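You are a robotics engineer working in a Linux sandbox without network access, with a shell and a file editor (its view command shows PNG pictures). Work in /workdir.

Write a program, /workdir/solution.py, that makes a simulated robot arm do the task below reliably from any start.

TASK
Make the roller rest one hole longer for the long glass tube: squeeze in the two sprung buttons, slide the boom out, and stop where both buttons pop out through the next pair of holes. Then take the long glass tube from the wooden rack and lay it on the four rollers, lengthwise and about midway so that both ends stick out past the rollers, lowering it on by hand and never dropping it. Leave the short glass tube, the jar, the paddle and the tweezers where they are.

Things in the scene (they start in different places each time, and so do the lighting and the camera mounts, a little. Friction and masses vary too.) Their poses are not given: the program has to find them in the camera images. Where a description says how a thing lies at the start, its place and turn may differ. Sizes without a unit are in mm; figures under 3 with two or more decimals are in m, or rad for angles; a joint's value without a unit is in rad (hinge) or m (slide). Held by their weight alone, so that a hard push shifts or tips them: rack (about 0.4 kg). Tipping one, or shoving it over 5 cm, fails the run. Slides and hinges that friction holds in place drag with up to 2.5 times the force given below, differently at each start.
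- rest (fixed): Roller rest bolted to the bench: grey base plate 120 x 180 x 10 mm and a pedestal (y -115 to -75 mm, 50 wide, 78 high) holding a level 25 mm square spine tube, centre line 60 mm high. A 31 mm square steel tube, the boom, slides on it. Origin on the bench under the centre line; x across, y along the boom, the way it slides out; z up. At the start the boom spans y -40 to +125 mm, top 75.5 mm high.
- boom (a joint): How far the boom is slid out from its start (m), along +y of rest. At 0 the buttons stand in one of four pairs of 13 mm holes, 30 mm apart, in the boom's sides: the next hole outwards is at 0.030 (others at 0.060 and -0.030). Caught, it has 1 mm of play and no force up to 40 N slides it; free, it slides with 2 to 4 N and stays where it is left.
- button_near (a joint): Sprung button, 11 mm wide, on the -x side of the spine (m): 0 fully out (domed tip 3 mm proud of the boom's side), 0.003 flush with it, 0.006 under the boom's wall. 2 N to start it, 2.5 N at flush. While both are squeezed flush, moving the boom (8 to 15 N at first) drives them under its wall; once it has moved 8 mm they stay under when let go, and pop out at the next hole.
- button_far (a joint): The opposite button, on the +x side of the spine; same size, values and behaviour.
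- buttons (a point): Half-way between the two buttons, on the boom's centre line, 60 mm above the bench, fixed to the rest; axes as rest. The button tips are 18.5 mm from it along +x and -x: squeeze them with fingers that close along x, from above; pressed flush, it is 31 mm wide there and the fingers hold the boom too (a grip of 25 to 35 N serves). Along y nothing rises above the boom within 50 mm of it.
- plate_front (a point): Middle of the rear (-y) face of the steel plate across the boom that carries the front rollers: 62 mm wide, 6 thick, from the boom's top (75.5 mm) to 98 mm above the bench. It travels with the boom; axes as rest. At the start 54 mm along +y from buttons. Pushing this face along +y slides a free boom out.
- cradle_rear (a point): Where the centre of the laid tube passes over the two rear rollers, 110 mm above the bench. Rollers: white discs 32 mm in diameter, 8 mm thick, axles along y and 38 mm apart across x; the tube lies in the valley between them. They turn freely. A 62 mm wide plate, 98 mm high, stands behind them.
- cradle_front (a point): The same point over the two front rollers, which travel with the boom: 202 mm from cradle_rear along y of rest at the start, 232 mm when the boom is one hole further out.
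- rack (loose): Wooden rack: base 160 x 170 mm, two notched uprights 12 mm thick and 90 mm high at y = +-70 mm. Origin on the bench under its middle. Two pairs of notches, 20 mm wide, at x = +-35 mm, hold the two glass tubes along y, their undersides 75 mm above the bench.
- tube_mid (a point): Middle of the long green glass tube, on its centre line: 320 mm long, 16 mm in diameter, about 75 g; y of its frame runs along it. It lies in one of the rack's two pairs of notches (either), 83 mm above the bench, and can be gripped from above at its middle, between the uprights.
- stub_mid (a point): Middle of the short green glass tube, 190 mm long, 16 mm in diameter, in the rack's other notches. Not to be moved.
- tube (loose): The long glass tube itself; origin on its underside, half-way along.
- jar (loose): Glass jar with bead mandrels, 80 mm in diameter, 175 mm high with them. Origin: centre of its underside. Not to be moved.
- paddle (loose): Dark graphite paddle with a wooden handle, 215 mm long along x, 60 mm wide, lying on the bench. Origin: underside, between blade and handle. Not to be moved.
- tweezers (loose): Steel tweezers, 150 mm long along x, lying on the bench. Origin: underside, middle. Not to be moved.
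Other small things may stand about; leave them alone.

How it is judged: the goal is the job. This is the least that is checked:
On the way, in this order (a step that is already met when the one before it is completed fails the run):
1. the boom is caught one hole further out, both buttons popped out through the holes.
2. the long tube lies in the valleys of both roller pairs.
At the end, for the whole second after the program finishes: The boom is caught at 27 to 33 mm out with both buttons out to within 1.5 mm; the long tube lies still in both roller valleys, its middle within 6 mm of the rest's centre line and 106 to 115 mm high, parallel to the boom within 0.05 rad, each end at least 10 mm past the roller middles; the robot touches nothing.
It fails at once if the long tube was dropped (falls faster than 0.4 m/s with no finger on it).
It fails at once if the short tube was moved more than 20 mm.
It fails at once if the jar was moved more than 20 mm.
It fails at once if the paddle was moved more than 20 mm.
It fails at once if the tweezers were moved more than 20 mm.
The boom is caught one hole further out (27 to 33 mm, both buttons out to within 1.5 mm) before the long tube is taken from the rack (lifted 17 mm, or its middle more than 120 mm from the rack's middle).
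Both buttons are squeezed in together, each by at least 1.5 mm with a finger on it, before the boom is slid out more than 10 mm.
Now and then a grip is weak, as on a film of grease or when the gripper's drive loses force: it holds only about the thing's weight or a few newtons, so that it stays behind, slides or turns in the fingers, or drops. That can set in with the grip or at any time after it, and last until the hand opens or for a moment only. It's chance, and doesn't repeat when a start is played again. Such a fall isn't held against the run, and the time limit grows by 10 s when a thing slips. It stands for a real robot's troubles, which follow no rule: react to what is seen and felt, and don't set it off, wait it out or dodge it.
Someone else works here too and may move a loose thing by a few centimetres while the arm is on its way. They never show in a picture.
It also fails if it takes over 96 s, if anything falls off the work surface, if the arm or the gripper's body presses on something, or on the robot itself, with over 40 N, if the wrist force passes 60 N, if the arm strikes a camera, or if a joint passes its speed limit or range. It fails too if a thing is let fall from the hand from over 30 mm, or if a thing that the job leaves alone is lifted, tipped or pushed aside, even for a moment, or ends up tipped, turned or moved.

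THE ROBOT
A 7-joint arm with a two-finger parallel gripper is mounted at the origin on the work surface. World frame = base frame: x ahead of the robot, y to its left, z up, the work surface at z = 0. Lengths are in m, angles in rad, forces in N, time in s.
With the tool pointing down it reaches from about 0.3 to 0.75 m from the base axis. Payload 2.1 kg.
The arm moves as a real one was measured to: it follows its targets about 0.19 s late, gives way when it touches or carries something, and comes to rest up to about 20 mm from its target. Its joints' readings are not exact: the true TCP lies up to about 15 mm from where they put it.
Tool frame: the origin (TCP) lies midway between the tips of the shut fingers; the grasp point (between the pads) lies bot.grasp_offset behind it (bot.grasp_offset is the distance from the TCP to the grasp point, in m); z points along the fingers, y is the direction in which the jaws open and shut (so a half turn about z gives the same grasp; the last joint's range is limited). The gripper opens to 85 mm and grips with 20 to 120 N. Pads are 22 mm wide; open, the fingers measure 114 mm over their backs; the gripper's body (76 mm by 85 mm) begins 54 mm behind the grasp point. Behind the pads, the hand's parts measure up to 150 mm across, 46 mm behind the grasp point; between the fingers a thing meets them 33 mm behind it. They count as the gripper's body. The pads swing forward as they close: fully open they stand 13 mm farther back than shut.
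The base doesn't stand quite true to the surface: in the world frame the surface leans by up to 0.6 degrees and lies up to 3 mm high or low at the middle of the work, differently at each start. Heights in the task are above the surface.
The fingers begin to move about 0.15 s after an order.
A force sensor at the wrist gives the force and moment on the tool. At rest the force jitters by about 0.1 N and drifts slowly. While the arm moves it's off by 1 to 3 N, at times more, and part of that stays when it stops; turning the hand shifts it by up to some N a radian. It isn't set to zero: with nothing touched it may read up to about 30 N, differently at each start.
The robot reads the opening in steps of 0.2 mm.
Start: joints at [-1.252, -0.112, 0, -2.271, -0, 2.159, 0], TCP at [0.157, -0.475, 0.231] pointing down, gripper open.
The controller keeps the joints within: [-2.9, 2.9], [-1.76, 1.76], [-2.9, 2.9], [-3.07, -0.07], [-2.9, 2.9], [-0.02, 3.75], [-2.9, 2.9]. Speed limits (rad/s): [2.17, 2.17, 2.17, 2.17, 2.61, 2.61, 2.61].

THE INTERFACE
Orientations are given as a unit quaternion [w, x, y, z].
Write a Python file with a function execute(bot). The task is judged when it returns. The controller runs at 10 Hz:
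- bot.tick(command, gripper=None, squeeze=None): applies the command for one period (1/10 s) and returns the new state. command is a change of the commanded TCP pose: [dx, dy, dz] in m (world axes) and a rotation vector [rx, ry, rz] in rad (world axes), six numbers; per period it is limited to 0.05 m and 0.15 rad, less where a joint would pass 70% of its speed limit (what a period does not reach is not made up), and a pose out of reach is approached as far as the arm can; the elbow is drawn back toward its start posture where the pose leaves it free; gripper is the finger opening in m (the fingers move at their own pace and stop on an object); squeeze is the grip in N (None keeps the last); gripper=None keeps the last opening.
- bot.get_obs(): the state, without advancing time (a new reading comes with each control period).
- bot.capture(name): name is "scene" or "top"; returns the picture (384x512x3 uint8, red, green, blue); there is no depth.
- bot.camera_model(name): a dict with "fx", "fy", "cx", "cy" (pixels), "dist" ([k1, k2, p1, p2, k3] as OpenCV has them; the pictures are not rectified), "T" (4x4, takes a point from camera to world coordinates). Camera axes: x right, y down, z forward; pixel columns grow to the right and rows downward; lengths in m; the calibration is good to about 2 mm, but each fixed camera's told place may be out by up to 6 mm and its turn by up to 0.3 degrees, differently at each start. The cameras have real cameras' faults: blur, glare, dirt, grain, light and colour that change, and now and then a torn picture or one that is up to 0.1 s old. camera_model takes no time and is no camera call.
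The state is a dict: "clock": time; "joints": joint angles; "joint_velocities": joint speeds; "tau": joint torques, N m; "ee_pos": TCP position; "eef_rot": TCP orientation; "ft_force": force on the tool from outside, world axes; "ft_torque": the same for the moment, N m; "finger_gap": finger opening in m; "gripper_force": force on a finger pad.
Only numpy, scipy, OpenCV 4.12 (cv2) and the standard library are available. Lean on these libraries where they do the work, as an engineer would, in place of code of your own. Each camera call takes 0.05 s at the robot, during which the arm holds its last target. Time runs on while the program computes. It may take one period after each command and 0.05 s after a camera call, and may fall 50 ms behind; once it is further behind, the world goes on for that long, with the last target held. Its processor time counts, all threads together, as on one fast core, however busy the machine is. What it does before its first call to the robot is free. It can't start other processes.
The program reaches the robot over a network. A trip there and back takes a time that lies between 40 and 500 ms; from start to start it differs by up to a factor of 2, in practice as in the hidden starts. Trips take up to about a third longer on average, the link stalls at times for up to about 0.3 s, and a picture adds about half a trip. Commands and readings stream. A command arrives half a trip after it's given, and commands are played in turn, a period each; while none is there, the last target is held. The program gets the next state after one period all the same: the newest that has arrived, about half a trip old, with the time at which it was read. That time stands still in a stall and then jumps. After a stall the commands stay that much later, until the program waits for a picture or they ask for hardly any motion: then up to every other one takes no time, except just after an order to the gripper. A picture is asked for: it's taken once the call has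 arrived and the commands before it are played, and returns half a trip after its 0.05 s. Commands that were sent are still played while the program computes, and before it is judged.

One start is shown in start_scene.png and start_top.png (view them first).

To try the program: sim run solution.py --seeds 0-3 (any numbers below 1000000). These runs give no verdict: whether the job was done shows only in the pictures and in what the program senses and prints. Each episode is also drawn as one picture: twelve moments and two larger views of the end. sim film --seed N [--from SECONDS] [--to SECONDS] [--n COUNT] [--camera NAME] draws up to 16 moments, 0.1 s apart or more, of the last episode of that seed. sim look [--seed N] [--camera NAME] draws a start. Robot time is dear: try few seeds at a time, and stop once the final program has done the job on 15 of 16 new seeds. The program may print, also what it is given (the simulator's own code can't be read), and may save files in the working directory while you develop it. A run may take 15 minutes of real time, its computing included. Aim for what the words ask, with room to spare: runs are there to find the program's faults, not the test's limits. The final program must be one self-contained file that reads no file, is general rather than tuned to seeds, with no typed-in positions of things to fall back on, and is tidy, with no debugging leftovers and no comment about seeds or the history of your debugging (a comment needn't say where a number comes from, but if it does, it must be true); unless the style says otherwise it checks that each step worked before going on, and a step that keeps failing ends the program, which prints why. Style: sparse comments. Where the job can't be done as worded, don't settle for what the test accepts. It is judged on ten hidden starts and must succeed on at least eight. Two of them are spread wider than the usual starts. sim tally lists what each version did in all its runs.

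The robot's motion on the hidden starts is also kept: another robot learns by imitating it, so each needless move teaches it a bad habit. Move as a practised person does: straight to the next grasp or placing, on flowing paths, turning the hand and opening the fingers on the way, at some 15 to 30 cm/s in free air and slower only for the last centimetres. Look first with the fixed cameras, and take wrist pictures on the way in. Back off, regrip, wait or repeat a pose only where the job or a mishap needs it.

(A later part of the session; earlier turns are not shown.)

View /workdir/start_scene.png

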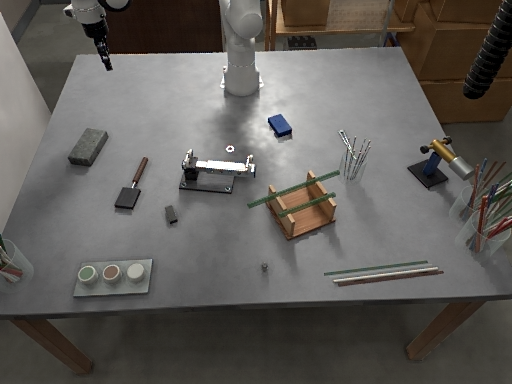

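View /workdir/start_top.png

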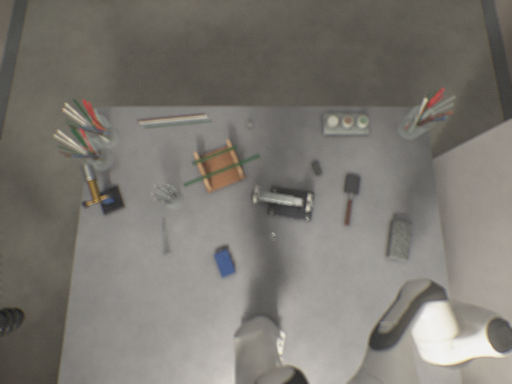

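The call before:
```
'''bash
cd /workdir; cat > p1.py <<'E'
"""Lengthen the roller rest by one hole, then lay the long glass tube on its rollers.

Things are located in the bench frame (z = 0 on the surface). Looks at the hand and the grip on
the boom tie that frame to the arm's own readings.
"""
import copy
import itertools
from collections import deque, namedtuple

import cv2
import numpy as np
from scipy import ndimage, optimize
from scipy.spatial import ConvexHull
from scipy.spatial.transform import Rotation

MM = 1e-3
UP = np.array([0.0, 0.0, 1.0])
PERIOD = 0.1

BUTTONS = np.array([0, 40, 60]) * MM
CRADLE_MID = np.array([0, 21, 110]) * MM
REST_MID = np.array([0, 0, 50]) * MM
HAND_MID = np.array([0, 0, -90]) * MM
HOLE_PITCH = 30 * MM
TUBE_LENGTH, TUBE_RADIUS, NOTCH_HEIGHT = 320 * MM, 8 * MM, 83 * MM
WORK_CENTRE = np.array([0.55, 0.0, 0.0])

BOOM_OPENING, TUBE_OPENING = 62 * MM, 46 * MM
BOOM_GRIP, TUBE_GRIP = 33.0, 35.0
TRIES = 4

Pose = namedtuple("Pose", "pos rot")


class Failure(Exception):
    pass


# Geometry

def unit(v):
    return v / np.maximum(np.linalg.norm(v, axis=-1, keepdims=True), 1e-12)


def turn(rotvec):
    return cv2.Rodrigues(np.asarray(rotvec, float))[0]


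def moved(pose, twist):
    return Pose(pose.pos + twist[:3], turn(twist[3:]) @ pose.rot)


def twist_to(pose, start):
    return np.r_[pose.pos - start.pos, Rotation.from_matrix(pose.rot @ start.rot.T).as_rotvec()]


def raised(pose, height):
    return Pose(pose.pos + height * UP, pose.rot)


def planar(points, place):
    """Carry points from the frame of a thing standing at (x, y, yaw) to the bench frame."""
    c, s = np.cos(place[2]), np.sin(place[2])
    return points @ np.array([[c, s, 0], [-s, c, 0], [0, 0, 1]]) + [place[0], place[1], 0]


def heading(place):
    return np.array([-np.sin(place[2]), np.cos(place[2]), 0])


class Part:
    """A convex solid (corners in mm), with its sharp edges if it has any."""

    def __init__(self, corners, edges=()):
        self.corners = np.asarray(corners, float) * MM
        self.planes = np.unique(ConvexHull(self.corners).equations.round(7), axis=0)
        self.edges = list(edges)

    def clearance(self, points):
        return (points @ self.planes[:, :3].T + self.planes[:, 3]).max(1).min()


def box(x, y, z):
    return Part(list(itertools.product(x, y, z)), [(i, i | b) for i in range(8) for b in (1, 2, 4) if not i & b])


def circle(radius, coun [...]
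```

```text
0 [ 434.5  -32.9 -205.8] [17.9 -0.5 -3. ] 0.25 0.54 0.19 [ -0.1 252.3] [104.5 107.1]
1 [510.4 138.  199. ] [-10.7   9.4  -2.7] 0.22 0.39 0.18 [  0.8 141.7] [75.2 76.2]
2 [ 449.5   53.4 -169.7] [  3.3  -2.7 -31.1] 0.24 0.42 0.16 [ -0.4 222. ] [90.1 94.2]
3 [ 498.4 -100.5   34.7] [-4.6 -2.8 21. ] 0.26 0.57 0.18 [ -1.  285.9] [84.  84.4]
4 [ 480.7  -77.1 -187.9] [6.3 2.2 7.5] 0.27 0.54 0.17 [  1.4 264. ] [89.6 89.8]
5 [491.   26.3 -75.6] [  2.3   4.1 -32.4] 0.29 0.49 0.17 [ -0.2 254.7] [81.3 85.1]
6 [432.   52.4 -56.1] [-2.5 -0.8 22.1] 0.26 0.41 0.17 [  0.9 277.4] [84.9 85. ]
7 [ 506.4  107.1 -109.9] [  7.4  -4.4 -11.3] 0.28 0.48 0.19 [  0.3 250.1] [89.6 89.8]
8 [467.4 127.5 106.1] [-12.2   1.8   9.7] 0.24 0.50 0.19 [ -1.7 221.4] [77.6 76.8]
9 [ 560.  -144.8  125.3] [  6.3  15.5 -30.8] 0.21 0.52 0.17 [  0.5 243.1] [91.9 93.5]
10 [ 415.7 -144.3 -151.9] [ -1.4  -6.4 -12.6] 0.28 0.52 0.17 [ -0.3 258.3] [80.  83.1]
11 [ 501.5  -52.1 -209.5] [-4.8  4.2  7.5] 0.25 0.46 0.17 [ -1.8 273.9] [81.6 80.6]
12 [ 528.9  177.9 -147.1] [-4.4  5.8 10.4] 0.27 0.34 0.17 [  3.2 183.5] [80.1 79.8]
13 [475.9 -84.   21.6] [  7.7  -1.1 -31.3] 0.25 0.46 0.18 [ -0.2 236.8] [91.1 91. ]
14 [ 546.3 -104.5  161.3] [-0.6  2.2 24.9] 0.28 0.38 0.17 [ -0.4 238.3] [86.2 85. ]
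15 [ 469.2  163.3 -196.9] [ -2.5   1.  -16.7] 0.29 0.37 0.17 [ -1.5 216.9] [77.9 79.9]
seed 7: ran (23.51 s, 0.27 s of it while the program computed)
  peaks: {'wrist_N': 22.58, 'joint_speed': 0.37}
    0.7 find_rest (([ 506.4,  107.1, -109.9]), ([  7.4,  -4.4, -11.3]), 0.28)
    0.7 find_bar [648.4  10.8  83. ] yaw -0.136 len 324 str 0.049
    5.0 fit_hand (([-1.3, -1.2]), 0.37, 'err', ([-3.3, -4.1, -7.6, -9.5, 11.4,  4.5]))
    6.5 descend (True, ([-0.7, -0.9,  1.9, -4.3,  3.4, -0.4]))
    7.3 close gap 30.9 F 35 moved [  7.4   1.   -0.3   3.4 -22.1 -10.2] dF [-0.4 -1.4  2.9]
    9.9 slide True
    10.8 fit_travel 30.8 0.26
    13.5 fit_hand (([ 0.5, -0.1]), 0.32, 'err', ([-4.9, -1.1, -2.7,  3.1,  5. , -4.1]))
    13.5 find_bar [654.4  11.9  83. ] yaw -0.150 len 320 str 0.047
    16.0 descend (True, ([ 0.2, -0.9,  1.7, -4.5,  1.7,  5. ]))
    16.8 close gap 14.8 F 35 moved [ 0.6  1.1 -0.1  5.8 -2.9 -0.5] dF [-0.2 -0.4  0.5]
    KEY 352190
seed 7 drawn, picture: /workdir/pics/film_22_7.png
1 run
1.09 [ 158.7 -470.6  227.6] [ 156.6 -474.4  227.9] [-0.  -0.   0.1] tr [-0.  0. -0.] L0 F [0. 0. 0.] 85.5 0
1.21 [ 163.9 -461.7  227.1] [ 156.6 -474.4  227.9] [-0.  -0.   0.6] tr [-0.  0. -0.] L0 F [-0.1  0.   0.1] 85.5 0
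1.27 [ 172.  -447.7  226.2] [ 156.6 -474.4  227.9] [ 0.  -0.   2.7] tr [-0.  0. -0.] L0 F [-0.1  0.1  0.1] 85.5 0
1.27 [ 183.2 -428.4  224.9] [ 156.6 -474.4  227.9] [0.1 0.  7.8] tr [-0.  0. -0.] L0 F [-0.1  0.1  0.1] 85.5 0
1.48 [ 196.9 -404.8  223.4] [ 156.9 -473.8  227.5] [ 1.1  0.4 18.4] tr [-0.   0.   0.1] L0 F [-0.3 -0.2  0.4] 79.9 0
1.59 [ 210.8 -380.7  221.9] [ 159.7 -469.9  225.5] [ 2.7  1.7 33.2] tr [-0.1  0.1  0.6] L0 F [-0.3 -0.4  0.2] 63.9 0
1.64 [ 224.8 -356.6  220.3] [ 161.6 -467.6  224.7] [ 3.2  2.2 50.2] tr [-0.1  0.1  0.6] L0 F [-0.7 -0.2  0.2] 62.0 0
1.78 [ 238.8 -332.5  218.8] [ 170.1 -456.3  222.8] [ 5.8  2.8 66.3] tr [-0.1  0.1  0.6] L0 F [-0.8 -1.8  0.3] 62.0 0
1.89 [ 252.7 -308.4  217.3] [ 182.2 -439.9  221.2] [ 9.4  2.4 81.7] tr [-0.1  0.1  0.6] L0 F [-0.3 -1.  -0.6] 62.0 0
1.99 [ 266.7 -284.2  215.7] [ 197.6 -418.6  219.9] [12.3  2.7 96.9] tr [-0.1  0.1  0.6] L0 F [ 0.7 -0.4 -0.6] 62.0 0
2.09 [ 280.7 -260.1  214.2] [ 214.3 -393.7  219.2] [ 13.5   3.7 111. ] tr [-0.1  0.1  0.6] L0 F [ 0.2 -0.8  0.4] 62.0 0
2.19 [ 294.6 -236.   212.6] [ 230.2 -367.4  218.9] [ 13.1   4.9 123. ] tr [-0.1  0.1  0.6] L0 F [ 0.2 -0.4 -0.6] 62.0 0
2.27 [ 308.6 -211.9  211.1] [ 242.4 -345.6  218.6] [ 12.1   5.7 135.5] tr [-0.1  0.1  0.6] L0 F [-0.4  0.5  0.5] 62.0 0
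2.39 [ 322.6 -187.8  209.6] [ 258.3 -315.8  217.7] [  9.9   6.3 139. ] tr [-0.1  0.1  0.6] L0 F [ 0.3  0.2 -0.1] 62.0 0
2.49 [ 336.6 -163.7  208. ] [ 271.6 -290.6  216.5] [  8.    6.7 143.4] tr [-0.1  0.1  0.6] L0 F [ 1.7  0.2 -0. ] 62.0 0
2.58 [ 350.5 -139.6  206.5] [ 282.6 -269.9  215.3] [  6.5   7.1 149.7] tr [-0.1  0.1  0.6] L0 F [-0.6 -0.7  0.6] 62.0 0
2.68 [ 364.5 -115.5  204.9] [ 297.  -243.   213.7] [  4.1   7.6 148. ] tr [-0.1  0.1  0.6] L0 F [ 0.5 -0.3  0.4] 62.0 0
2.80 [378.5 -91.4 203.4] [ 312.3 -214.   212. ] [  1.4   8.4 141.7] tr [-0.1  0.1  0.6] L0 F [ 0.1 -0.6 -0.1] 62.0 0
2.91 [392.4 -67.3 201.9] [ 326.2 -187.3  210.6] [ -1.3   9.4 135.6] tr [-0.1  0.1  0.6] L0 F [-0.4 -0.5 -0.4] 62.0 0
2.99 [406.4 -43.2 200.3] [ 336.8 -166.9  209.6] [ -3.6   9.9 134.2] tr [-0.1  0.1  0.6] L0 F [ 0.1 -1.1  0.5] 62.0 0
3.09 [420.4 -19.  198.8] [ 348.7 -142.4  207.8] [ -6.5  10.4 126.1] tr [-0.1  0.1  0.6] L0 F [ 1.  -1.1 -0.6] 62.0 0
3.19 [434.3   5.1 197.3] [ 358.7 -118.2  205.7] [-10.8  11.4 115.4] tr [-0.1  0.1  0.6] L0 F [ 0.5 -1.   0.3] 62.0 0
3.29 [448.3  29.2 195.7] [368.  -94.4 204.3] [-17.2  12.1 102.7] tr [-0.1  0.1  0.6] L0 F [-0.1 -1.8 -0.3] 62.0 0
3.41 [462.3  53.3 194.2] [380.4 -67.5 203.8] [-26.2  10.5  84.6] tr [-0.1  0.1  0.6] L0 F [-0.6 -0.7  0.8] 62.0 0
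3.49 [476.2  77.4 192.6] [390.8 -48.3 203.8] [-30.    7.2  71.7] tr [-0.1  0.1  0.6] L0 F [-0.3 -0.5  0.2] 62.0 0
3.56 [490.2 101.5 190.7] [400.5 -32.5 203.8] [-28.9   3.2  59.2] tr [-0.1  0.1  0.6] L0 F [-0.2  0.7 -0.1] 62.0 0
3.67 [502.7 123.1 180.2] [419.9  -5.2 203. ] [-21.7  -3.8  37.7] tr [-0.1  0.1  0.6] L0 F [ 0.4 -0.9  0. ] 62.0 0
3.79 [510.1 135.8 161.1] [438.9  21.  200.2] [-17.9  -5.   20.3] tr [-0.1  0.1  0.6] L0 F [ 0.3 -1.   0.4] 62.0 0
3.88 [514.1 142.7 142.8] [451.2  40.3 197.8] [-15.9  -3.5  10.9] tr [-0.1  0.1  0.6] L0 F [ 0.2 -1.3  0.3] 62.0 0
3.98 [515.1 144.4 127.1] [466.2  66.2 195.3] [-15.4  -1.8   3.2] tr [-0.1  0.1  0.6] L0 F [ 1.2 -1.5 -0.1] 62.0 0
4.10 [515.2 144.6 115.5] [482.   93.7 192.8] [-17.8  -3.5   0.2] tr [-0.1  0.1  0.6] L0 F [ 0.1 -1.2  0.4] 62.0 0
4.19 [515.2 144.7 108.1] [493.4 112.3 187.2] [-24.4  -7.4   0.7] tr [-0.1  0.1  0.6] L0 F [ 0.9 -1.   1.7] 62.0 0
4.31 [515.2 144.7 104.8] [502.8 128.1 169.9] [-34.6  -9.4   2.3] tr [-0.1  0.1  0.6] L0 F [0.7 0.4 1.1] 62.0 0
4.39 [515.2 144.7 104.8] [506.4 134.8 153. ] [-32.   -6.7   2.3] tr [-0.1  0.1  0.6] L0 F [ 0.7 -0.2  0.3] 62.0 0
4.49 [515.2 144.7 104.8] [508.5 138.  132.4] [-23.9   0.5   2.3] tr [-0.1  0.1  0.6] L0 F [ 0.7 -0.4 -0.7] 62.0 0 fit_hand
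5.10 [515.9 145.2 101. ] [512.6 141.6  97.6] [-10.5   9.8   6.4] tr [0.6 0.9 2.4] L0 F [ 0.2 -0.6  0.3] 62.0 0
5.19 [517.2 146.4  92.6] [512.8 141.8  97.8] [-11.    9.4   5.7] tr [1.  1.4 3.7] L0 F [ 0.4 -1.   0.2] 62.0 0
5.28 [518.2 147.3  83.3] [512.9 141.5  97.8] [-11.6   9.4   4.3] tr [1.3 1.9 4.7] L0 F [ 0.2 -1.   0.2] 62.0 0
5.38 [518.7 147.8  73.9] [513.  141.3  97.8] [-11.7   9.4   3.8] tr [1.5 2.3 5.4] L0 F [ 0.2 -1.  -0. ] 62.0 0
5.50 [518.9 148.   64.5] [513.4 140.9  97.4] [-12.9   8.4   3.6] tr [1.6 2.7 6. ] L0 F [ 0.1 -1.1  0.2] 62.0 0
5.58 [519.  148.   56.6] [514.4 141.2  96.6] [-14.1   5.5   4.3] tr [1.5 3.  6.1] L0 F [ 0.1 -1.1  0.2] 62.0 0
5.67 [519.  148.   51.8] [516.  142.8  94.3] [-13.1   2.3   5. ] tr [1.2 3.  6. ] L0 F [ 0.5 -1.4  0.3] 62.0 0
5.78 [519.  148.   48.5] [517.9 145.9  87.6] [-8.  -0.1  3.9] tr [0.9 2.7 5.9] L0 F [ 0.  -1.   0.9] 62.0 0
5.87 [519.  148.   45.9] [518.4 147.6  80.5] [-3.6 -0.1  2.3] tr [0.9 2.3 5.9] L0 F [ 0.4 -0.8  0.6] 62.0 0
6.00 [519.  148.   45.9] [518.8 148.6  68.1] [0.4 0.6 0.4] tr [1.1 2.1 5.9] L0 F [ 0.5 -1.1 -0.2] 62.0 0
6.10 [519.  148.   45.9] [518.7 148.9  59.9] [ 2.5  2.1 -0.7] tr [1.3 2.  5.9] L0 F [ 0.1 -1.4  0. ] 62.0 0
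6.19 [519.  148.   45.9] [518.4 148.8  54.3] [ 3.2  3.5 -1.2] tr [1.5 2.  5.9] L0 F [ 0.3 -1.  -0.3] 62.0 0
6.29 [519.  148.   45.9] [518.3 148.5  50.4] [ 1.9  4.1 -1.2] tr [1.7 2.2 5.9] L0 F [-0.1 -0.9  0.1] 62.0 0
6.38 [519.  148.   45.9] [518.2 147.9  48.5] [-0.7  4.1 -1. ] tr [1.7 2.4 5.9] L0 F [ 0.3 -1.  -0.2] 62.0 0
6.48 [519.  148.   45.9] [518.3 147.1  47.8] [-4.3  3.4 -0.4] tr [1.7 2.8 5.8] L0 F [ 0.2 -0.9  0.3] 62.0 0 descend
6.56 [519.  148.   45.9] [518.5 146.8  47.4] [-6.8  2.3  0.3] tr [1.7 2.8 5.8] L0 F [ 0.4 -0.8  0.2] 62.0 0
6.62 [519.  148.   45.9] [518.8 146.6  47.1] [-8.7  0.9  0.9] tr [1.7 2.8 5.8] L0 F [ 0.4 -1.1  0.5] 62.0 0
6.78 [519.  148.   45.9] [519.5 146.2  46.5] [-12.7  -2.2   2.1] tr [1.7 2.8 5.8] L0 F [ 0.3 -1.1  0.1] 62.0 0
6.86 [519.  148.   45.9] [519.6 146.4  46.2] [-13.   -3.    0.2] tr [1.7 2.8 5.8] L0 F [ 0.5 -0.8  0.4] 62.0 0
6.98 [519.  148.   45.9] [519.5 147.7  45.9] [-9.3 -2.3 -7.5] tr [1.7 2.8 5.8] L0 F [ 0.4 -1.1  0.4] 58.5 0
7.08 [519.  148.   45.9] [519.9 148.7  45.9] [ -6.1  -3.3 -13.1] tr [1.7 2.8 5.8] L0 F [ 1.9 -2.   1.9] 43.9 1
7.17 [519.  148.   45.9] [525.4 148.   47.4] [ -1.8 -18.3 -15.2] tr [1.7 2.8 5.8] L0 F [10.8 -1.2 -7. ] 31.3 8
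7.30 [519.  148.   45.9] [525.7 148.1  47.5] [ -0.9 -18.7 -10.6] tr [1.7 2.8 5.8] L0 F [-0.2 -2.2  3.3] 30.9 35 close gap 30.9 F 35
7.38 [525.7 148.1  47.5] [525.7 148.1  47.5] [-0.6  0.1 -0.1] tr [1.7 2.8 5.8] L0 F [ 0.3 -2.   3.5] 30.9 35
7.48 [526.  151.1  47.5] [525.6 148.1  47.4] [-0.9  0.3  0. ] tr [1.7 2.8 5.8] L0 F [ 1.1 -1.9  2.9] 30.9 35
7.58 [526.4 154.1  47.5] [525.6 148.1  47.4] [-1.3  0.5  0. ] tr [1.7 2.8 5.8] L0 F [ 1.7 -1.6  2.6] 30.9 35
7.67 [526.7 157.1  47.5] [525.6 148.1  47.4] [-1.5  0.6  0. ] tr [1.7 2.8 5.8] L0 F [ 2.5 -1.5  2.3] 30.9 35
7.78 [527.  160.   47.5] [525.9 148.1  47.5] [-4.2 -0.5  1.1] tr [1.7 2.8 5.8] L0 F [-4.6 -1.9  5.7] 30.9 34
7.88 [527.3 163.   47.5] [525.9 148.1  47.5] [-7.9 -1.5  1.9] tr [1.7 2.8 5.8] L0 F [-4.9 -3.7  6.9] 30.9 33
7.99 [527.7 166.   47.5] [525.8 148.1  47.6] [-11.2  -0.4   2. ] tr [1.7 2.8 5.8] L0 F [-2.6 -4.6  2.8] 30.9 32
8.09 [528.  169.   47.5] [525.8 148.1  47.6] [-14.1   0.7   2.6] tr [1.7 2.8 5.8] L0 F [-1.  -5.2 -0.5] 30.9 32
8.20 [528.  169.   47.5] [525.8 148.2  47.6] [-17.8   2.8   4. ] tr [1.7 2.8 5.8] L2 F [-1.7 -6.3 -0.1] 30.9 32
8.29 [528.  169.   47.5] [525.7 148.4  47.6] [-20.8   4.3   5.4] tr [1.7 2.8 5.8] L4 F [-2.  -7.9  0.4] 30.9 32
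8.38 [528.  169.   47.5] [525.8 148.7  47.7] [-23.4   5.2   6.8] tr [1.7 2.8 5.8] L5 F [-1.8 -8.3 -0. ] 30.9 33
8.47 [528.  169.   47.5] [525.9 149.6  47.7] [-24.7   5.6   8. ] tr [1.7 2.8 5.8] L7 F [-2.2 -8.4 -0.2] 30.9 32
8.58 [528.3 172.   47.5] [526.  151.   47.7] [-25.3   5.9   8.5] tr [1.7 2.8 5.8] L7 F [ -2.6 -10.    0.8] 30.9 33
8.68 [528.3 172.   47.5] [526.2 152.3  47.7] [-24.6   5.7   7.9] tr [1.7 2.8 5.8] L9 F [ -2.7 -10.4   0.3] 30.9 33
8.80 [528.7 175.   47.5] [526.3 154.3  47.7] [-23.    5.6   7. ] tr [1.7 2.8 5.8] L9 F [-1.9 -6.6 -1.1] 30.9 34
8.88 [528.7 175.   47.5] [527.  159.7  47.8] [-17.7   5.2   7.7] tr [1.7 2.8 5.8] L11 F [-0.5 -6.6 -2.3] 30.9 33
8.98 [529.  177.9  47.5] [527.9 167.6  47.9] [-12.7   3.6   8.8] tr [1.7 2.8 5.8] L11 F [-0.7 -5.2 -1.6] 30.9 33
9.07 [529.  177.9  47.5] [528.6 173.   48. ] [-9.9  2.2  8.4] tr [1.7 2.8 5.8] L11 F [-1.2 -3.7 -1.7] 30.9 32
9.16 [529.  177.9  47.5] [529.2 178.4  48.1] [-5.8  1.4  8.6] tr [1.7 2.8 5.8] L13 F [-0.6 -3.8 -1.6] 30.9 33
9.27 [529.  177.9  47.5] [529.4 179.8  48. ] [-6.6  1.1  7.6] tr [1.7 2.8 5.8] L14 F [-5.6 -8.4  5.1] 30.9 35
9.38 [529.  177.9  47.5] [529.4 179.9  48.1] [-7.2  1.   7.4] tr [1.7 2.8 5.8] L16 F [-6.  -9.4  5.1] 30.9 35
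9.48 [529.  177.9  47.5] [529.4 179.9  48.1] [-8.   1.1  6.9] tr [1.7 2.8 5.8] L18 F [ -6.1 -10.    5.6] 30.9 35
9.53 [529.  177.9  47.5] [529.4 179.9  48.1] [-8.2  1.2  6.6] tr [1.7 2.8 5.8] L20 F [ -6.5 -10.8   5.5] 30.9 36
9.65 [529.  177.9  47.5] [529.5 180.   48.1] [-8.5  1.2  5.2] tr [1.7 2.8 5.8] L22 F [ -6.8 -12.6   5.8] 30.9 37
9.80 [529.  177.9  47.5] [529.5 180.2  48.1] [-8.6  1.1  3.7] tr [1.7 2.8 5.8] L23 F [ -7.1 -14.9   6. ] 30.9 38
9.90 [529.  177.9  47.5] [529.5 180.2  48.1] [-8.7  1.   2.8] tr [1.7 2.8 5.8] L25 F [ -7.4 -16.2   6.2] 30.9 39 slide
9.98 [529.5 180.2  48.1] [529.5 180.3  48.1] [ 0.1  0.1 -0.1] tr [1.7 2.8 5.8] L0 F [ -7.7 -17.3   6.2] 30.9 39
10.08 [529.5 180.2  48.1] [529.5 180.4  48.1] [ 0.6  0.3 -0.2] tr [1.7 2.8 5.8] L0 F [ -8.  -18.5   6.4] 30.9 39
10.17 [529.5 180.2  48.1] [529.5 180.5  48.2] [ 1.1  0.4 -0.4] tr [1.7 2.8 5.8] L0 F [ -8.5 -19.9   6.6] 30.9 40
10.30 [529.5 180.2  48.1] [529.5 180.3  48.1] [ 1.   0.9 -0.5] tr [1.7 2.8 5.8] L0 F [ -8.3 -15.5   6.4] 30.9 40
10.38 [529.5 180.2  48.1] [529.3 179.5  48. ] [-2.7  2.2 -0.2] tr [1.7 2.8 5.8] L0 F [-3.4 -2.7  2.2] 30.9 39 fit_travel
10.97 [529.5 180.2  52.1] [532.9 180.1  50.4] [-9.8 -5.4  3.3] tr [0.9 2.8 5.2] L0 F [ 0.4 -0.9  0.1] 62.0 0
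11.07 [529.5 180.2  61.5] [532.9 180.2  50.4] [-9.8 -5.5  3.4] tr [0.2 2.8 4.8] L0 F [ 0.3 -0.8  0. ] 62.0 0
11.14 [529.5 180.2  76.4] [532.9 180.2  50.4] [-9.8 -5.5  3.3] tr [-0.2  2.8  4.5] L0 F [ 0.6 -0.9 -0.2] 62.0 0
11.24 [529.5 180.2  96.8] [533.  180.2  50.5] [-9.8 -5.5  3.3] tr [-0.6  2.8  4.2] L0 F [ 0.4 -1.   0. ] 62.0 0
11.37 [529.5 180.2 122.3] [533.1 180.5  51.7] [-7.7 -5.8  0.3] tr [-0.9  2.7  3.7] L0 F [ 0.3 -0.9 -0.9] 47.0 0
11.37 [530.8 178.5 148.7] [533.1 180.5  51.7] [-8.5 -6.5  1.9] tr [-1.2  2.7  3.7] L0 F [ 0.3 -0.9 -0.9] 47.0 0
11.37 [544.  160.6 159.8] [533.1 180.5  51.7] [-10.   -7.8   4.9] tr [-1.3  2.6  3.7] L0 F [ 0.3 -0.9 -0.9] 47.0 0
11.67 [559.8 139.2 160. ] [530.7 181.1  82.9] [ 0.6 -0.1  1.5] tr [-1.3  2.5  3.7] L0 F [-0.  -0.9  0.3] 45.9 0
11.76 [575.6 117.7 160. ] [531.3 181.1  95.8] [ 0.4 -6.4  3.9] tr [-1.3  2.5  3.7] L0 F [ 0.1 -1.5  1.4] 45.9 0
11.87 [591.4  96.3 160. ] [531.5 181.  103.8] [ -0.3 -10.9   6.3] tr [-1.3  2.5  3.7] L0 F [ 0.2 -0.9 -0.1] 45.9 0
11.93 [607.1  74.8 160. ] [530.3 180.6 107.2] [-2.  -8.7  8.2] tr [-1.3  2.5  3.7] L0 F [ 0.8 -1.1 -1. ] 45.9 0
12.06 [622.4  54.1 159.8] [528.6 179.4 125.2] [-5.4  1.1  9.6] tr [-1.3  2.5  3.7] L0 F [-0.6  0.1 -1.6] 45.9 0
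12.16 [635.4  36.5 157. ] [535.1 173.5 146. ] [-7.2 -1.  11.6] tr [-1.3  2.5  3.7] L0 F [-0.5  1.3  1.2] 45.9 0
12.28 [645.   23.4 148.8] [551.3 154.4 162.8] [-4.9 -9.5 10.8] tr [-1.3  2.5  3.7] L0 F [0.4 0.1 1.4] 45.9 0
12.36 [650.9  15.5 138.4] [563.7 134.1 167.3] [ -4.  -12.1   8.5] tr [-1.3  2.5  3.7] L0 F [ 0.6 -1.   0.7] 45.9 0
12.47 [653.1  12.4 128.6] [579.8 106.1 167.3] [ -3.5 -10.5   3.9] tr [-1.3  2.5  3.7] L0 F [-0.4 -1.5  0.3] 45.9 0
12.57 [653.8  11.4 121.9] [594.7  82.4 165.1] [-3.4 -7.   0.2] tr [-1.3  2.5  3.7] L0 F [ 0.3 -1.9 -0.2] 45.9 0
12.66 [654.1  11.1 118.9] [608.3  62.9 163.1] [-3.3 -4.  -2.2] tr [-1.3  2.5  3.7] L0 F [ 0.4 -0.7 -0.5] 45.9 0
12.72 [654.1  11.1 118.9] [617.9  50.2 161.7] [-3.  -2.7 -3.3] tr [-1.3  2.5  3.7] L0 F [ 0.3 -1.6  0.4] 45.9 0
12.81 [654.1  11.1 118.9] [629.9  36.7 159.1] [-0.  -6.9 -4.3] tr [-1.3  2.5  3.7] L0 F [ 0.9 -1.5  1. ] 45.9 0 fit_hand find_bar
13.64 [655.6  11.  115.3] [649.2  10.  116.3] [ 3.1  4.9 -4.3] tr [-0.1  2.7  4.4] L0 F [ 0.3 -0.9  0. ] 45.9 0
13.74 [658.5  10.8 107.3] [649.2  10.  116.3] [ 3.6  5.4 -5.3] tr [0.8 2.9 4.8] L0 F [ 0.3 -1.1  0.2] 45.9 0
13.81 [660.8  10.6  98.3] [649.2  10.  116.3] [ 3.9  5.6 -5.8] tr [1.5 3.1 5.2] L0 F [ 0.3 -1.2  0.3] 45.9 0
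13.93 [661.9  10.5  89. ] [649.4  10.1 116.5] [ 3.9  5.2 -5.8] tr [2.  3.2 5.5] L0 F [ 0.1 -1.3 -0.3] 45.9 0
14.03 [662.3  10.5  81.3] [651.5  10.3 116.7] [ 3.9  2.8 -5.4] tr [1.8 3.2 5.6] L0 F [ 0.1 -1.3  0.4] 45.9 0
14.13 [662.4  10.5  76.6] [654.7  10.8 114.2] [ 3.7  1.1 -4.5] tr [0.9 3.1 6.3] L0 F [ 0.1 -1.2  0.8] 45.9 0
14.22 [662.4  10.4  73.3] [657.6  11.3 109.1] [ 3.3 -0.5 -3.7] tr [0.5 2.9 6.1] L0 F [-0.2 -1.   1.1] 45.9 0
14.32 [662.4  10.4  70.7] [660.3  11.8 100.1] [ 3.  -1.4 -2.8] tr [0.3 2.6 6. ] L0 F [ 0.1 -1.   0.2] 45.9 0
14.40 [662.4  10.4  70.7] [661.6  12.2  91.6] [ 2.9 -1.1 -2.3] tr [0.7 2.3 6.2] L0 F [ 1.  -0.8  0.1] 45.9 0
14.53 [662.4  10.4  70.7] [661.9  12.3  80.7] [ 3.1  0.2 -2.1] tr [1.6 2.  6.5] L0 F [ 0.2 -0.8 -1. ] 45.9 0
14.62 [662.4  10.4  70.7] [661.9  12.3  75.9] [ 3.4  1.  -2.4] tr [2.2 1.9 6.6] L0 F [ 0.4 -1.  -0.8] 45.9 0
14.72 [662.4  10.4  70.7] [661.9  12.1  74.2] [ 3.8  1.3 -2.7] tr [2.3 1.8 6.6] L0 F [ 0.5 -1.1 -0. ] 45.9 0
14.82 [662.4  10.4  70.7] [661.8  12.   73.9] [ 4.4  1.7 -3.2] tr [2.3 1.8 6.6] L0 F [ 0.5 -1.2  0.3] 45.9 0
14.94 [662.4  10.4  70.7] [661.8  11.7  73.9] [ 5.   1.7 -3.9] tr [2.1 1.8 6.6] L0 F [ 0.5 -1.3  0.2] 45.9 0
15.04 [662.4  10.4  70.7] [662.5  11.5  74.1] [ 5.2  0.7 -4.2] tr [1.9 2.  6.6] L0 F [ 0.2 -1.3  0.1] 45.9 0
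15.13 [662.4  10.4  70.7] [664.   11.4  74.6] [ 5.2 -1.5 -4.3] tr [1.1 1.9 5.5] L0 F [ 0.4 -1.2  0.4] 45.9 0
15.22 [662.4  10.4  70.7] [664.9  11.4  74.8] [ 5.2 -2.7 -4.1] tr [0.4 1.7 4.6] L0 F [ 0.7 -1.2  0. ] 45.9 0
15.33 [662.4  10.4  70.7] [665.   11.5  74.7] [ 5.2 -2.8 -4. ] tr [0.1 1.5 4.1] L0 F [ 0.  -1.2 -0.3] 45.9 0
15.43 [662.4  10.4  70.7] [665.   11.2  74.7] [ 4.1 -2.8 -3. ] tr [-0.1  1.4  3.7] L0 F [ 0.2 -1.  -0. ] 45.9 0
15.54 [662.4  10.4  70.7] [665.   10.8  74.7] [ 1.8 -2.8 -0.8] tr [-0.1  1.4  3.4] L0 F [ 0.1 -1.   0.1] 45.9 0
15.64 [662.4  10.4  70.7] [665.   10.4  74.6] [-0.2 -2.7  1.1] tr [-0.1  1.5  3.2] L0 F [ 0.4 -1.4  0.1] 45.9 0
15.73 [662.4  10.4  70.7] [664.4  10.1  74.1] [-1.7 -1.4  2.5] tr [-0.1  1.7  3.2] L0 F [ 0.4 -1.5 -0.1] 45.9 0
15.83 [662.4  10.4  70.7] [663.5   9.8  73.3] [-3.3  0.3  3.9] tr [0.2 1.9 3.4] L0 F [ 0.5 -1.  -0.1] 45.9 0
15.93 [662.4  10.4  70.7] [662.9   9.5  72.7] [-4.4  1.2  4.9] tr [0.3 2.1 3.4] L0 F [ 0.1 -0.7 -0.2] 45.9 0
16.04 [662.4  10.4  70.7] [662.6   9.5  72.4] [-4.5  1.7  5. ] tr [0.3 2.3 3.3] L0 F [ 0.4 -0.9  0.2] 45.9 0 descend
16.12 [662.4  10.4  70.7] [662.5   9.6  72.3] [-4.4  1.7  5.2] tr [0.3 2.3 3.3] L0 F [ 0.5 -1.   0.3] 45.9 0
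16.23 [662.4  10.4  70.7] [662.6  10.   72.2] [-3.6  1.4  5.4] tr [0.3 2.3 3.3] L0 F [ 0.4 -1.  -0. ] 45.9 0
16.33 [662.4  10.4  70.7] [662.7  10.2  72.2] [-2.4  1.   5.3] tr [0.3 2.3 3.3] L0 F [ 0.2 -1.  -0.1] 45.9 0
16.43 [662.4  10.4  70.7] [662.8  10.4  72.2] [-1.3  0.5  5.1] tr [0.3 2.3 3.3] L0 F [ 0.5 -1.1  0.2] 45.9 0
16.54 [662.4  10.4  70.7] [663.   10.6  72.2] [-0.  -0.1  4.8] tr [0.3 2.3 3.3] L0 F [ 0.4 -1.  -0. ] 38.9 0
16.63 [662.4  10.4  70.7] [663.   10.6  72.2] [ 0.6 -0.2  4.7] tr [0.3 2.3 3.3] L0 F [ 0.3 -1.2  0. ] 25.1 0
16.73 [662.4  10.4  70.7] [663.1  10.6  72.2] [ 1.  -0.9  4.5] tr [0.3 2.3 3.3] L0 F [ 0.5 -1.2  0.9] 14.8 35
16.82 [662.4  10.4  70.7] [663.2  10.7  72.2] [ 1.3 -1.2  4.5] tr [0.3 2.3 3.3] L0 F [ 0.2 -1.2  0.7] 14.8 35 close gap 14.8 F 35
16.87 [662.4  10.4  74.9] [663.2  10.7  72.2] [ 1.4 -1.2  4.4] tr [0.1 2.2 2.9] L0 F [ 0.4 -1.4  1. ] 14.8 35
16.97 [662.4  10.4  85.1] [663.2  10.7  72.2] [ 1.6 -1.3  4.4] tr [-0.1  2.2  2.6] L0 F [ 0.5 -1.1 -0.2] 15.5 13
17.14 [662.4  10.4 101.3] [663.2  10.7  72.2] [ 2.1 -1.2  4.2] tr [-0.2  2.1  2.4] L0 F [ 0.6 -1.4  0.3] 15.7 5
17.24 [662.4  10.4 123.4] [663.2  10.7  72.2] [ 2.3 -1.2  4.1] tr [-0.3  2.1  2.2] L0 F [ 0.4 -1.1  0.3] 15.7 5
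17.32 [662.   10.8 150.5] [663.2  10.7  72.2] [ 2.3 -1.3  3.2] tr [-0.3  2.1  2.1] L0 F [ 0.6 -1.1 -0.6] 15.7 5
17.43 [649.3  21.5 169.1] [663.5  10.7  73.7] [ 2.  -2.6  0.1] tr [-0.5  2.   1.6] L0 F [ 0.4 -1.3 -1.1] 15.7 5
17.54 [628.1  39.3 170. ] [663.1  10.9  81.5] [ 2.1 -0.9 -3.4] tr [-0.5  2.   1.6] L0 F [ 0.1 -0.9 -2. ] 15.7 4
17.62 [606.9  57.2 170. ] [663.4  11.   92.1] [ 1.8  2.  -8.4] tr [-0.6  1.9  1.6] L0 F [ 0.4 -1.1 -1.8] 15.7 3
17.67 [585.6  75.1 170. ] [664.2  10.9 101.9] [  0.3   3.3 -12.8] tr [-0.6  1.9  1.6] L0 F [ 0.6 -1.  -1.1] 9.9 0
17.77 [565.7  91.9 169.9] [665.8  10.7 126.7] [ -2.8   3.1 -16. ] tr [-0.6  1.9  1.6] L0 F [ 2.1 -1.2  0. ] 0.0 0
17.93 [548.7 106.2 166.4] [658.6  21.3 163.4] [  0.5 -12.9 -19.1] tr [-0.6  1.9  1.6] L0 F [ 2.7 -2.3  2.1] 0.0 0
18.02 [537. 116. 155.] [641.2  38.6 172.9] [  2.2  -9.5 -18.1] tr [-0.6  1.9  1.6] L0 F [ 1.7 -2.4  2.2] 0.0 0
18.14 [529.6 122.2 142.6] [615.1  63.9 173.4] [  1.2  -0.5 -13.2] tr [-0.6  1.9  1.6] L0 F [ 0.  -0.4 -0.3] 0.0 0
18.22 [525.5 125.7 131.6] [597.8  80.1 171.3] [ 0.2  3.6 -9.4] tr [-0.6  1.9  1.6] L0 F [ 1.1 -1.2  0.6] 0.0 0
18.32 [523.9 127.  123. ] [575.8  98.9 168.1] [-1.1  7.2 -5.1] tr [-0.6  1.9  1.6] L0 F [-0.5 -0.5  0.1] 0.0 0
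18.44 [523.4 127.4 117.6] [552.7 115.9 162.1] [-2.4  6.  -1.8] tr [-0.6  1.9  1.6] L0 F [-0.2 -0.3  1.1] 0.0 0
18.53 [523.2 127.6 114.1] [539.9 123.2 154.1] [-3.2  3.2 -0.8] tr [-0.6  1.9  1.6] L0 F [-0.1  0.1  1.2] 0.0 0
18.64 [523.1 127.7 110.7] [530.  127.1 141.5] [-4.   1.5 -0.5] tr [-0.6  1.9  1.6] L0 F [ 0.1 -0.4 -0.5] 0.0 0
18.73 [523.1 127.7 107.2] [525.  127.7 131.5] [-4.4  1.3 -0.7] tr [-0.5  1.5  1.5] L0 F [-0.3 -0.7 -0.2] 0.0 0
18.84 [523.  127.8 103.7] [522.6 127.5 122. ] [-4.   2.1 -0.9] tr [-0.3  1.5  1.4] L0 F [ 0.6 -0.8  0.3] 0.0 0
18.94 [523.  127.8 100.2] [522.2 127.6 116. ] [-3.3  2.9 -0.8] tr [-0.1  1.6  1.4] L0 F [-0.  -1.   0.2] 0.0 0
19.00 [523.  127.8  97.4] [522.4 127.7 113.5] [-3.   3.  -0.8] tr [-0.1  1.7  1.4] L0 F [ 0.4 -1.2 -0.4] 0.0 0
19.14 [523.  127.8  95.9] [522.9 128.  109. ] [-2.1  2.3 -0.7] tr [-0.1  1.7  1.4] L0 F [ 0.8 -1.3 -0.1] 0.0 0
19.23 [523.  127.8  94.4] [523.  128.1 106.4] [-1.5  1.5 -0.7] tr [-0.1  1.7  1.4] L0 F [ 0.3 -1.   0.3] 0.0 0
19.34 [523.  127.8  92.9] [522.9 128.3 103. ] [-0.8  0.5 -0.6] tr [-0.1  1.7  1.4] L0 F [ 0.4 -0.8  0.3] 0.0 0
19.42 [523.  127.8  91.4] [522.9 128.3 100.5] [-0.3  0.1 -0.6] tr [-0.1  1.7  1.4] L0 F [ 0.2 -1.2  0.1] 0.0 0
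19.54 [523.  127.8  89.9] [522.9 128.4  96.9] [ 0.2  0.2 -0.7] tr [-0.1  1.7  1.4] L0 F [ 0.3 -1.  -0.1] 0.0 0
19.63 [523.  127.8  88.4] [523.  128.4  95. ] [ 0.1  0.3 -0.8] tr [-0.1  1.7  1.4] L0 F [ 0.3 -1.   0. ] 0.0 0
19.74 [523.  127.8  88.4] [523.1 128.3  93.4] [-0.1  0.2 -0.9] tr [-0.1  1.7  1.4] L0 F [ 0.6 -1.  -0.2] 0.0 0
19.82 [523.  127.8  88.4] [523.2 128.3  92.4] [-0.2 -0.  -0.9] tr [-0.1  1.7  1.4] L0 F [ 0.1 -0.8  0.1] 0.0 0
19.93 [523.  127.8  88.4] [523.2 128.3  91. ] [-0.4 -0.3 -0.8] tr [-0.1  1.7  1.4] L0 F [ 0.3 -1.   0.1] 0.0 0
20.04 [523.  127.8  88.4] [523.2 128.3  89.5] [-0.6 -0.5 -0.7] tr [-0.1  1.7  1.4] L0 F [ 0.3 -1.2  0. ] 0.0 0
20.12 [523.  127.8  88.4] [523.1 128.2  88.5] [-0.8 -0.2 -0.7] tr [-0.1  1.7  1.4] L0 F [ 0.2 -1.   0.2] 0.0 0
20.23 [523.  127.8  88.4] [523.1 128.1  87.8] [-1.2  0.1 -0.7] tr [-0.1  1.7  1.4] L0 F [ 0.4 -0.7  0. ] 0.0 0
20.32 [523.  127.8  88.4] [523.1 128.1  87.7] [-1.4  0.1 -0.7] tr [-0.1  1.7  1.4] L0 F [ 0.4 -1.   0.1] 0.0 0
20.43 [523.  127.8  88.4] [523.1 128.1  87.7] [-1.7 -0.  -0.6] tr [-0.1  1.7  1.4] L0 F [ 0.5 -1.1 -0. ] 0.0 0
20.52 [523.  127.8  88.4] [523.1 128.   87.7] [-1.9 -0.1 -0.6] tr [-0.1  1.7  1.4] L0 F [ 0.4 -0.8  0.3] 0.0 0
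20.63 [523.  127.8  88.4] [523.1 128.   87.7] [-2.2 -0.2 -0.5] tr [-0.1  1.7  1.4] L0 F [ 0.4 -1.   0.3] 0.0 0
20.72 [523.  127.8  88.4] [523.1 128.   87.7] [-2.4 -0.3 -0.5] tr [-0.1  1.7  1.4] L0 F [ 0.3 -1.   0. ] 0.0 0
20.83 [523.  127.8  88.4] [523.1 127.9  87.7] [-2.7 -0.3 -0.5] tr [-0.1  1.7  1.4] L0 F [ 0.5 -0.9  0.2] 0.0 0
20.93 [523.  127.8  92.3] [523.2 127.9  87.7] [-2.9 -0.4 -0.4] tr [-0.1  1.7  1.6] L0 F [ 0.3 -1.   0.1] 4.7 0
21.03 [523.  127.8 101.6] [523.2 127.8  87.7] [-3.1 -0.4 -0.4] tr [-0.1  1.7  1.7] L0 F [ 0.5 -1.   0.2] 19.6 0
21.13 [523.  127.8 116.3] [523.2 127.8  87.7] [-3.3 -0.5 -0.4] tr [-0.2  1.7  1.8] L0 F [ 0.2 -0.9  0.2] 34.6 0
21.23 [523.  127.8 134. ] [523.2 127.8  87.7] [-3.5 -0.5 -0.3] tr [-0.2  1.7  1.9] L0 F [ 0.4 -1.2  0.2] 45.9 0
21.33 [523.  127.8 148.2] [523.2 127.8  87.8] [-3.5 -0.8 -0.2] tr [-0.2  1.7  1.9] L0 F [ 0.2 -1.  -0.2] 45.9 0
21.43 [523.  127.8 158.7] [523.5 127.9  89.6] [-3.3 -2.3 -0.2] tr [-0.3  1.7  1.9] L0 F [ 0.3 -1.  -0.5] 45.9 0
21.52 [523.  127.8 165.4] [523.4 127.9  96. ] [-3.   0.7 -1.9] tr [-0.4  1.6  1.9] L0 F [ 0.1 -1.4 -1.1] 45.9 0
21.63 [523.  127.8 168.4] [524.7 128.5 110.1] [-1.3  4.4 -2.9] tr [-0.4  1.6  1.9] L0 F [ 0.2 -0.9 -1.6] 45.9 0
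```

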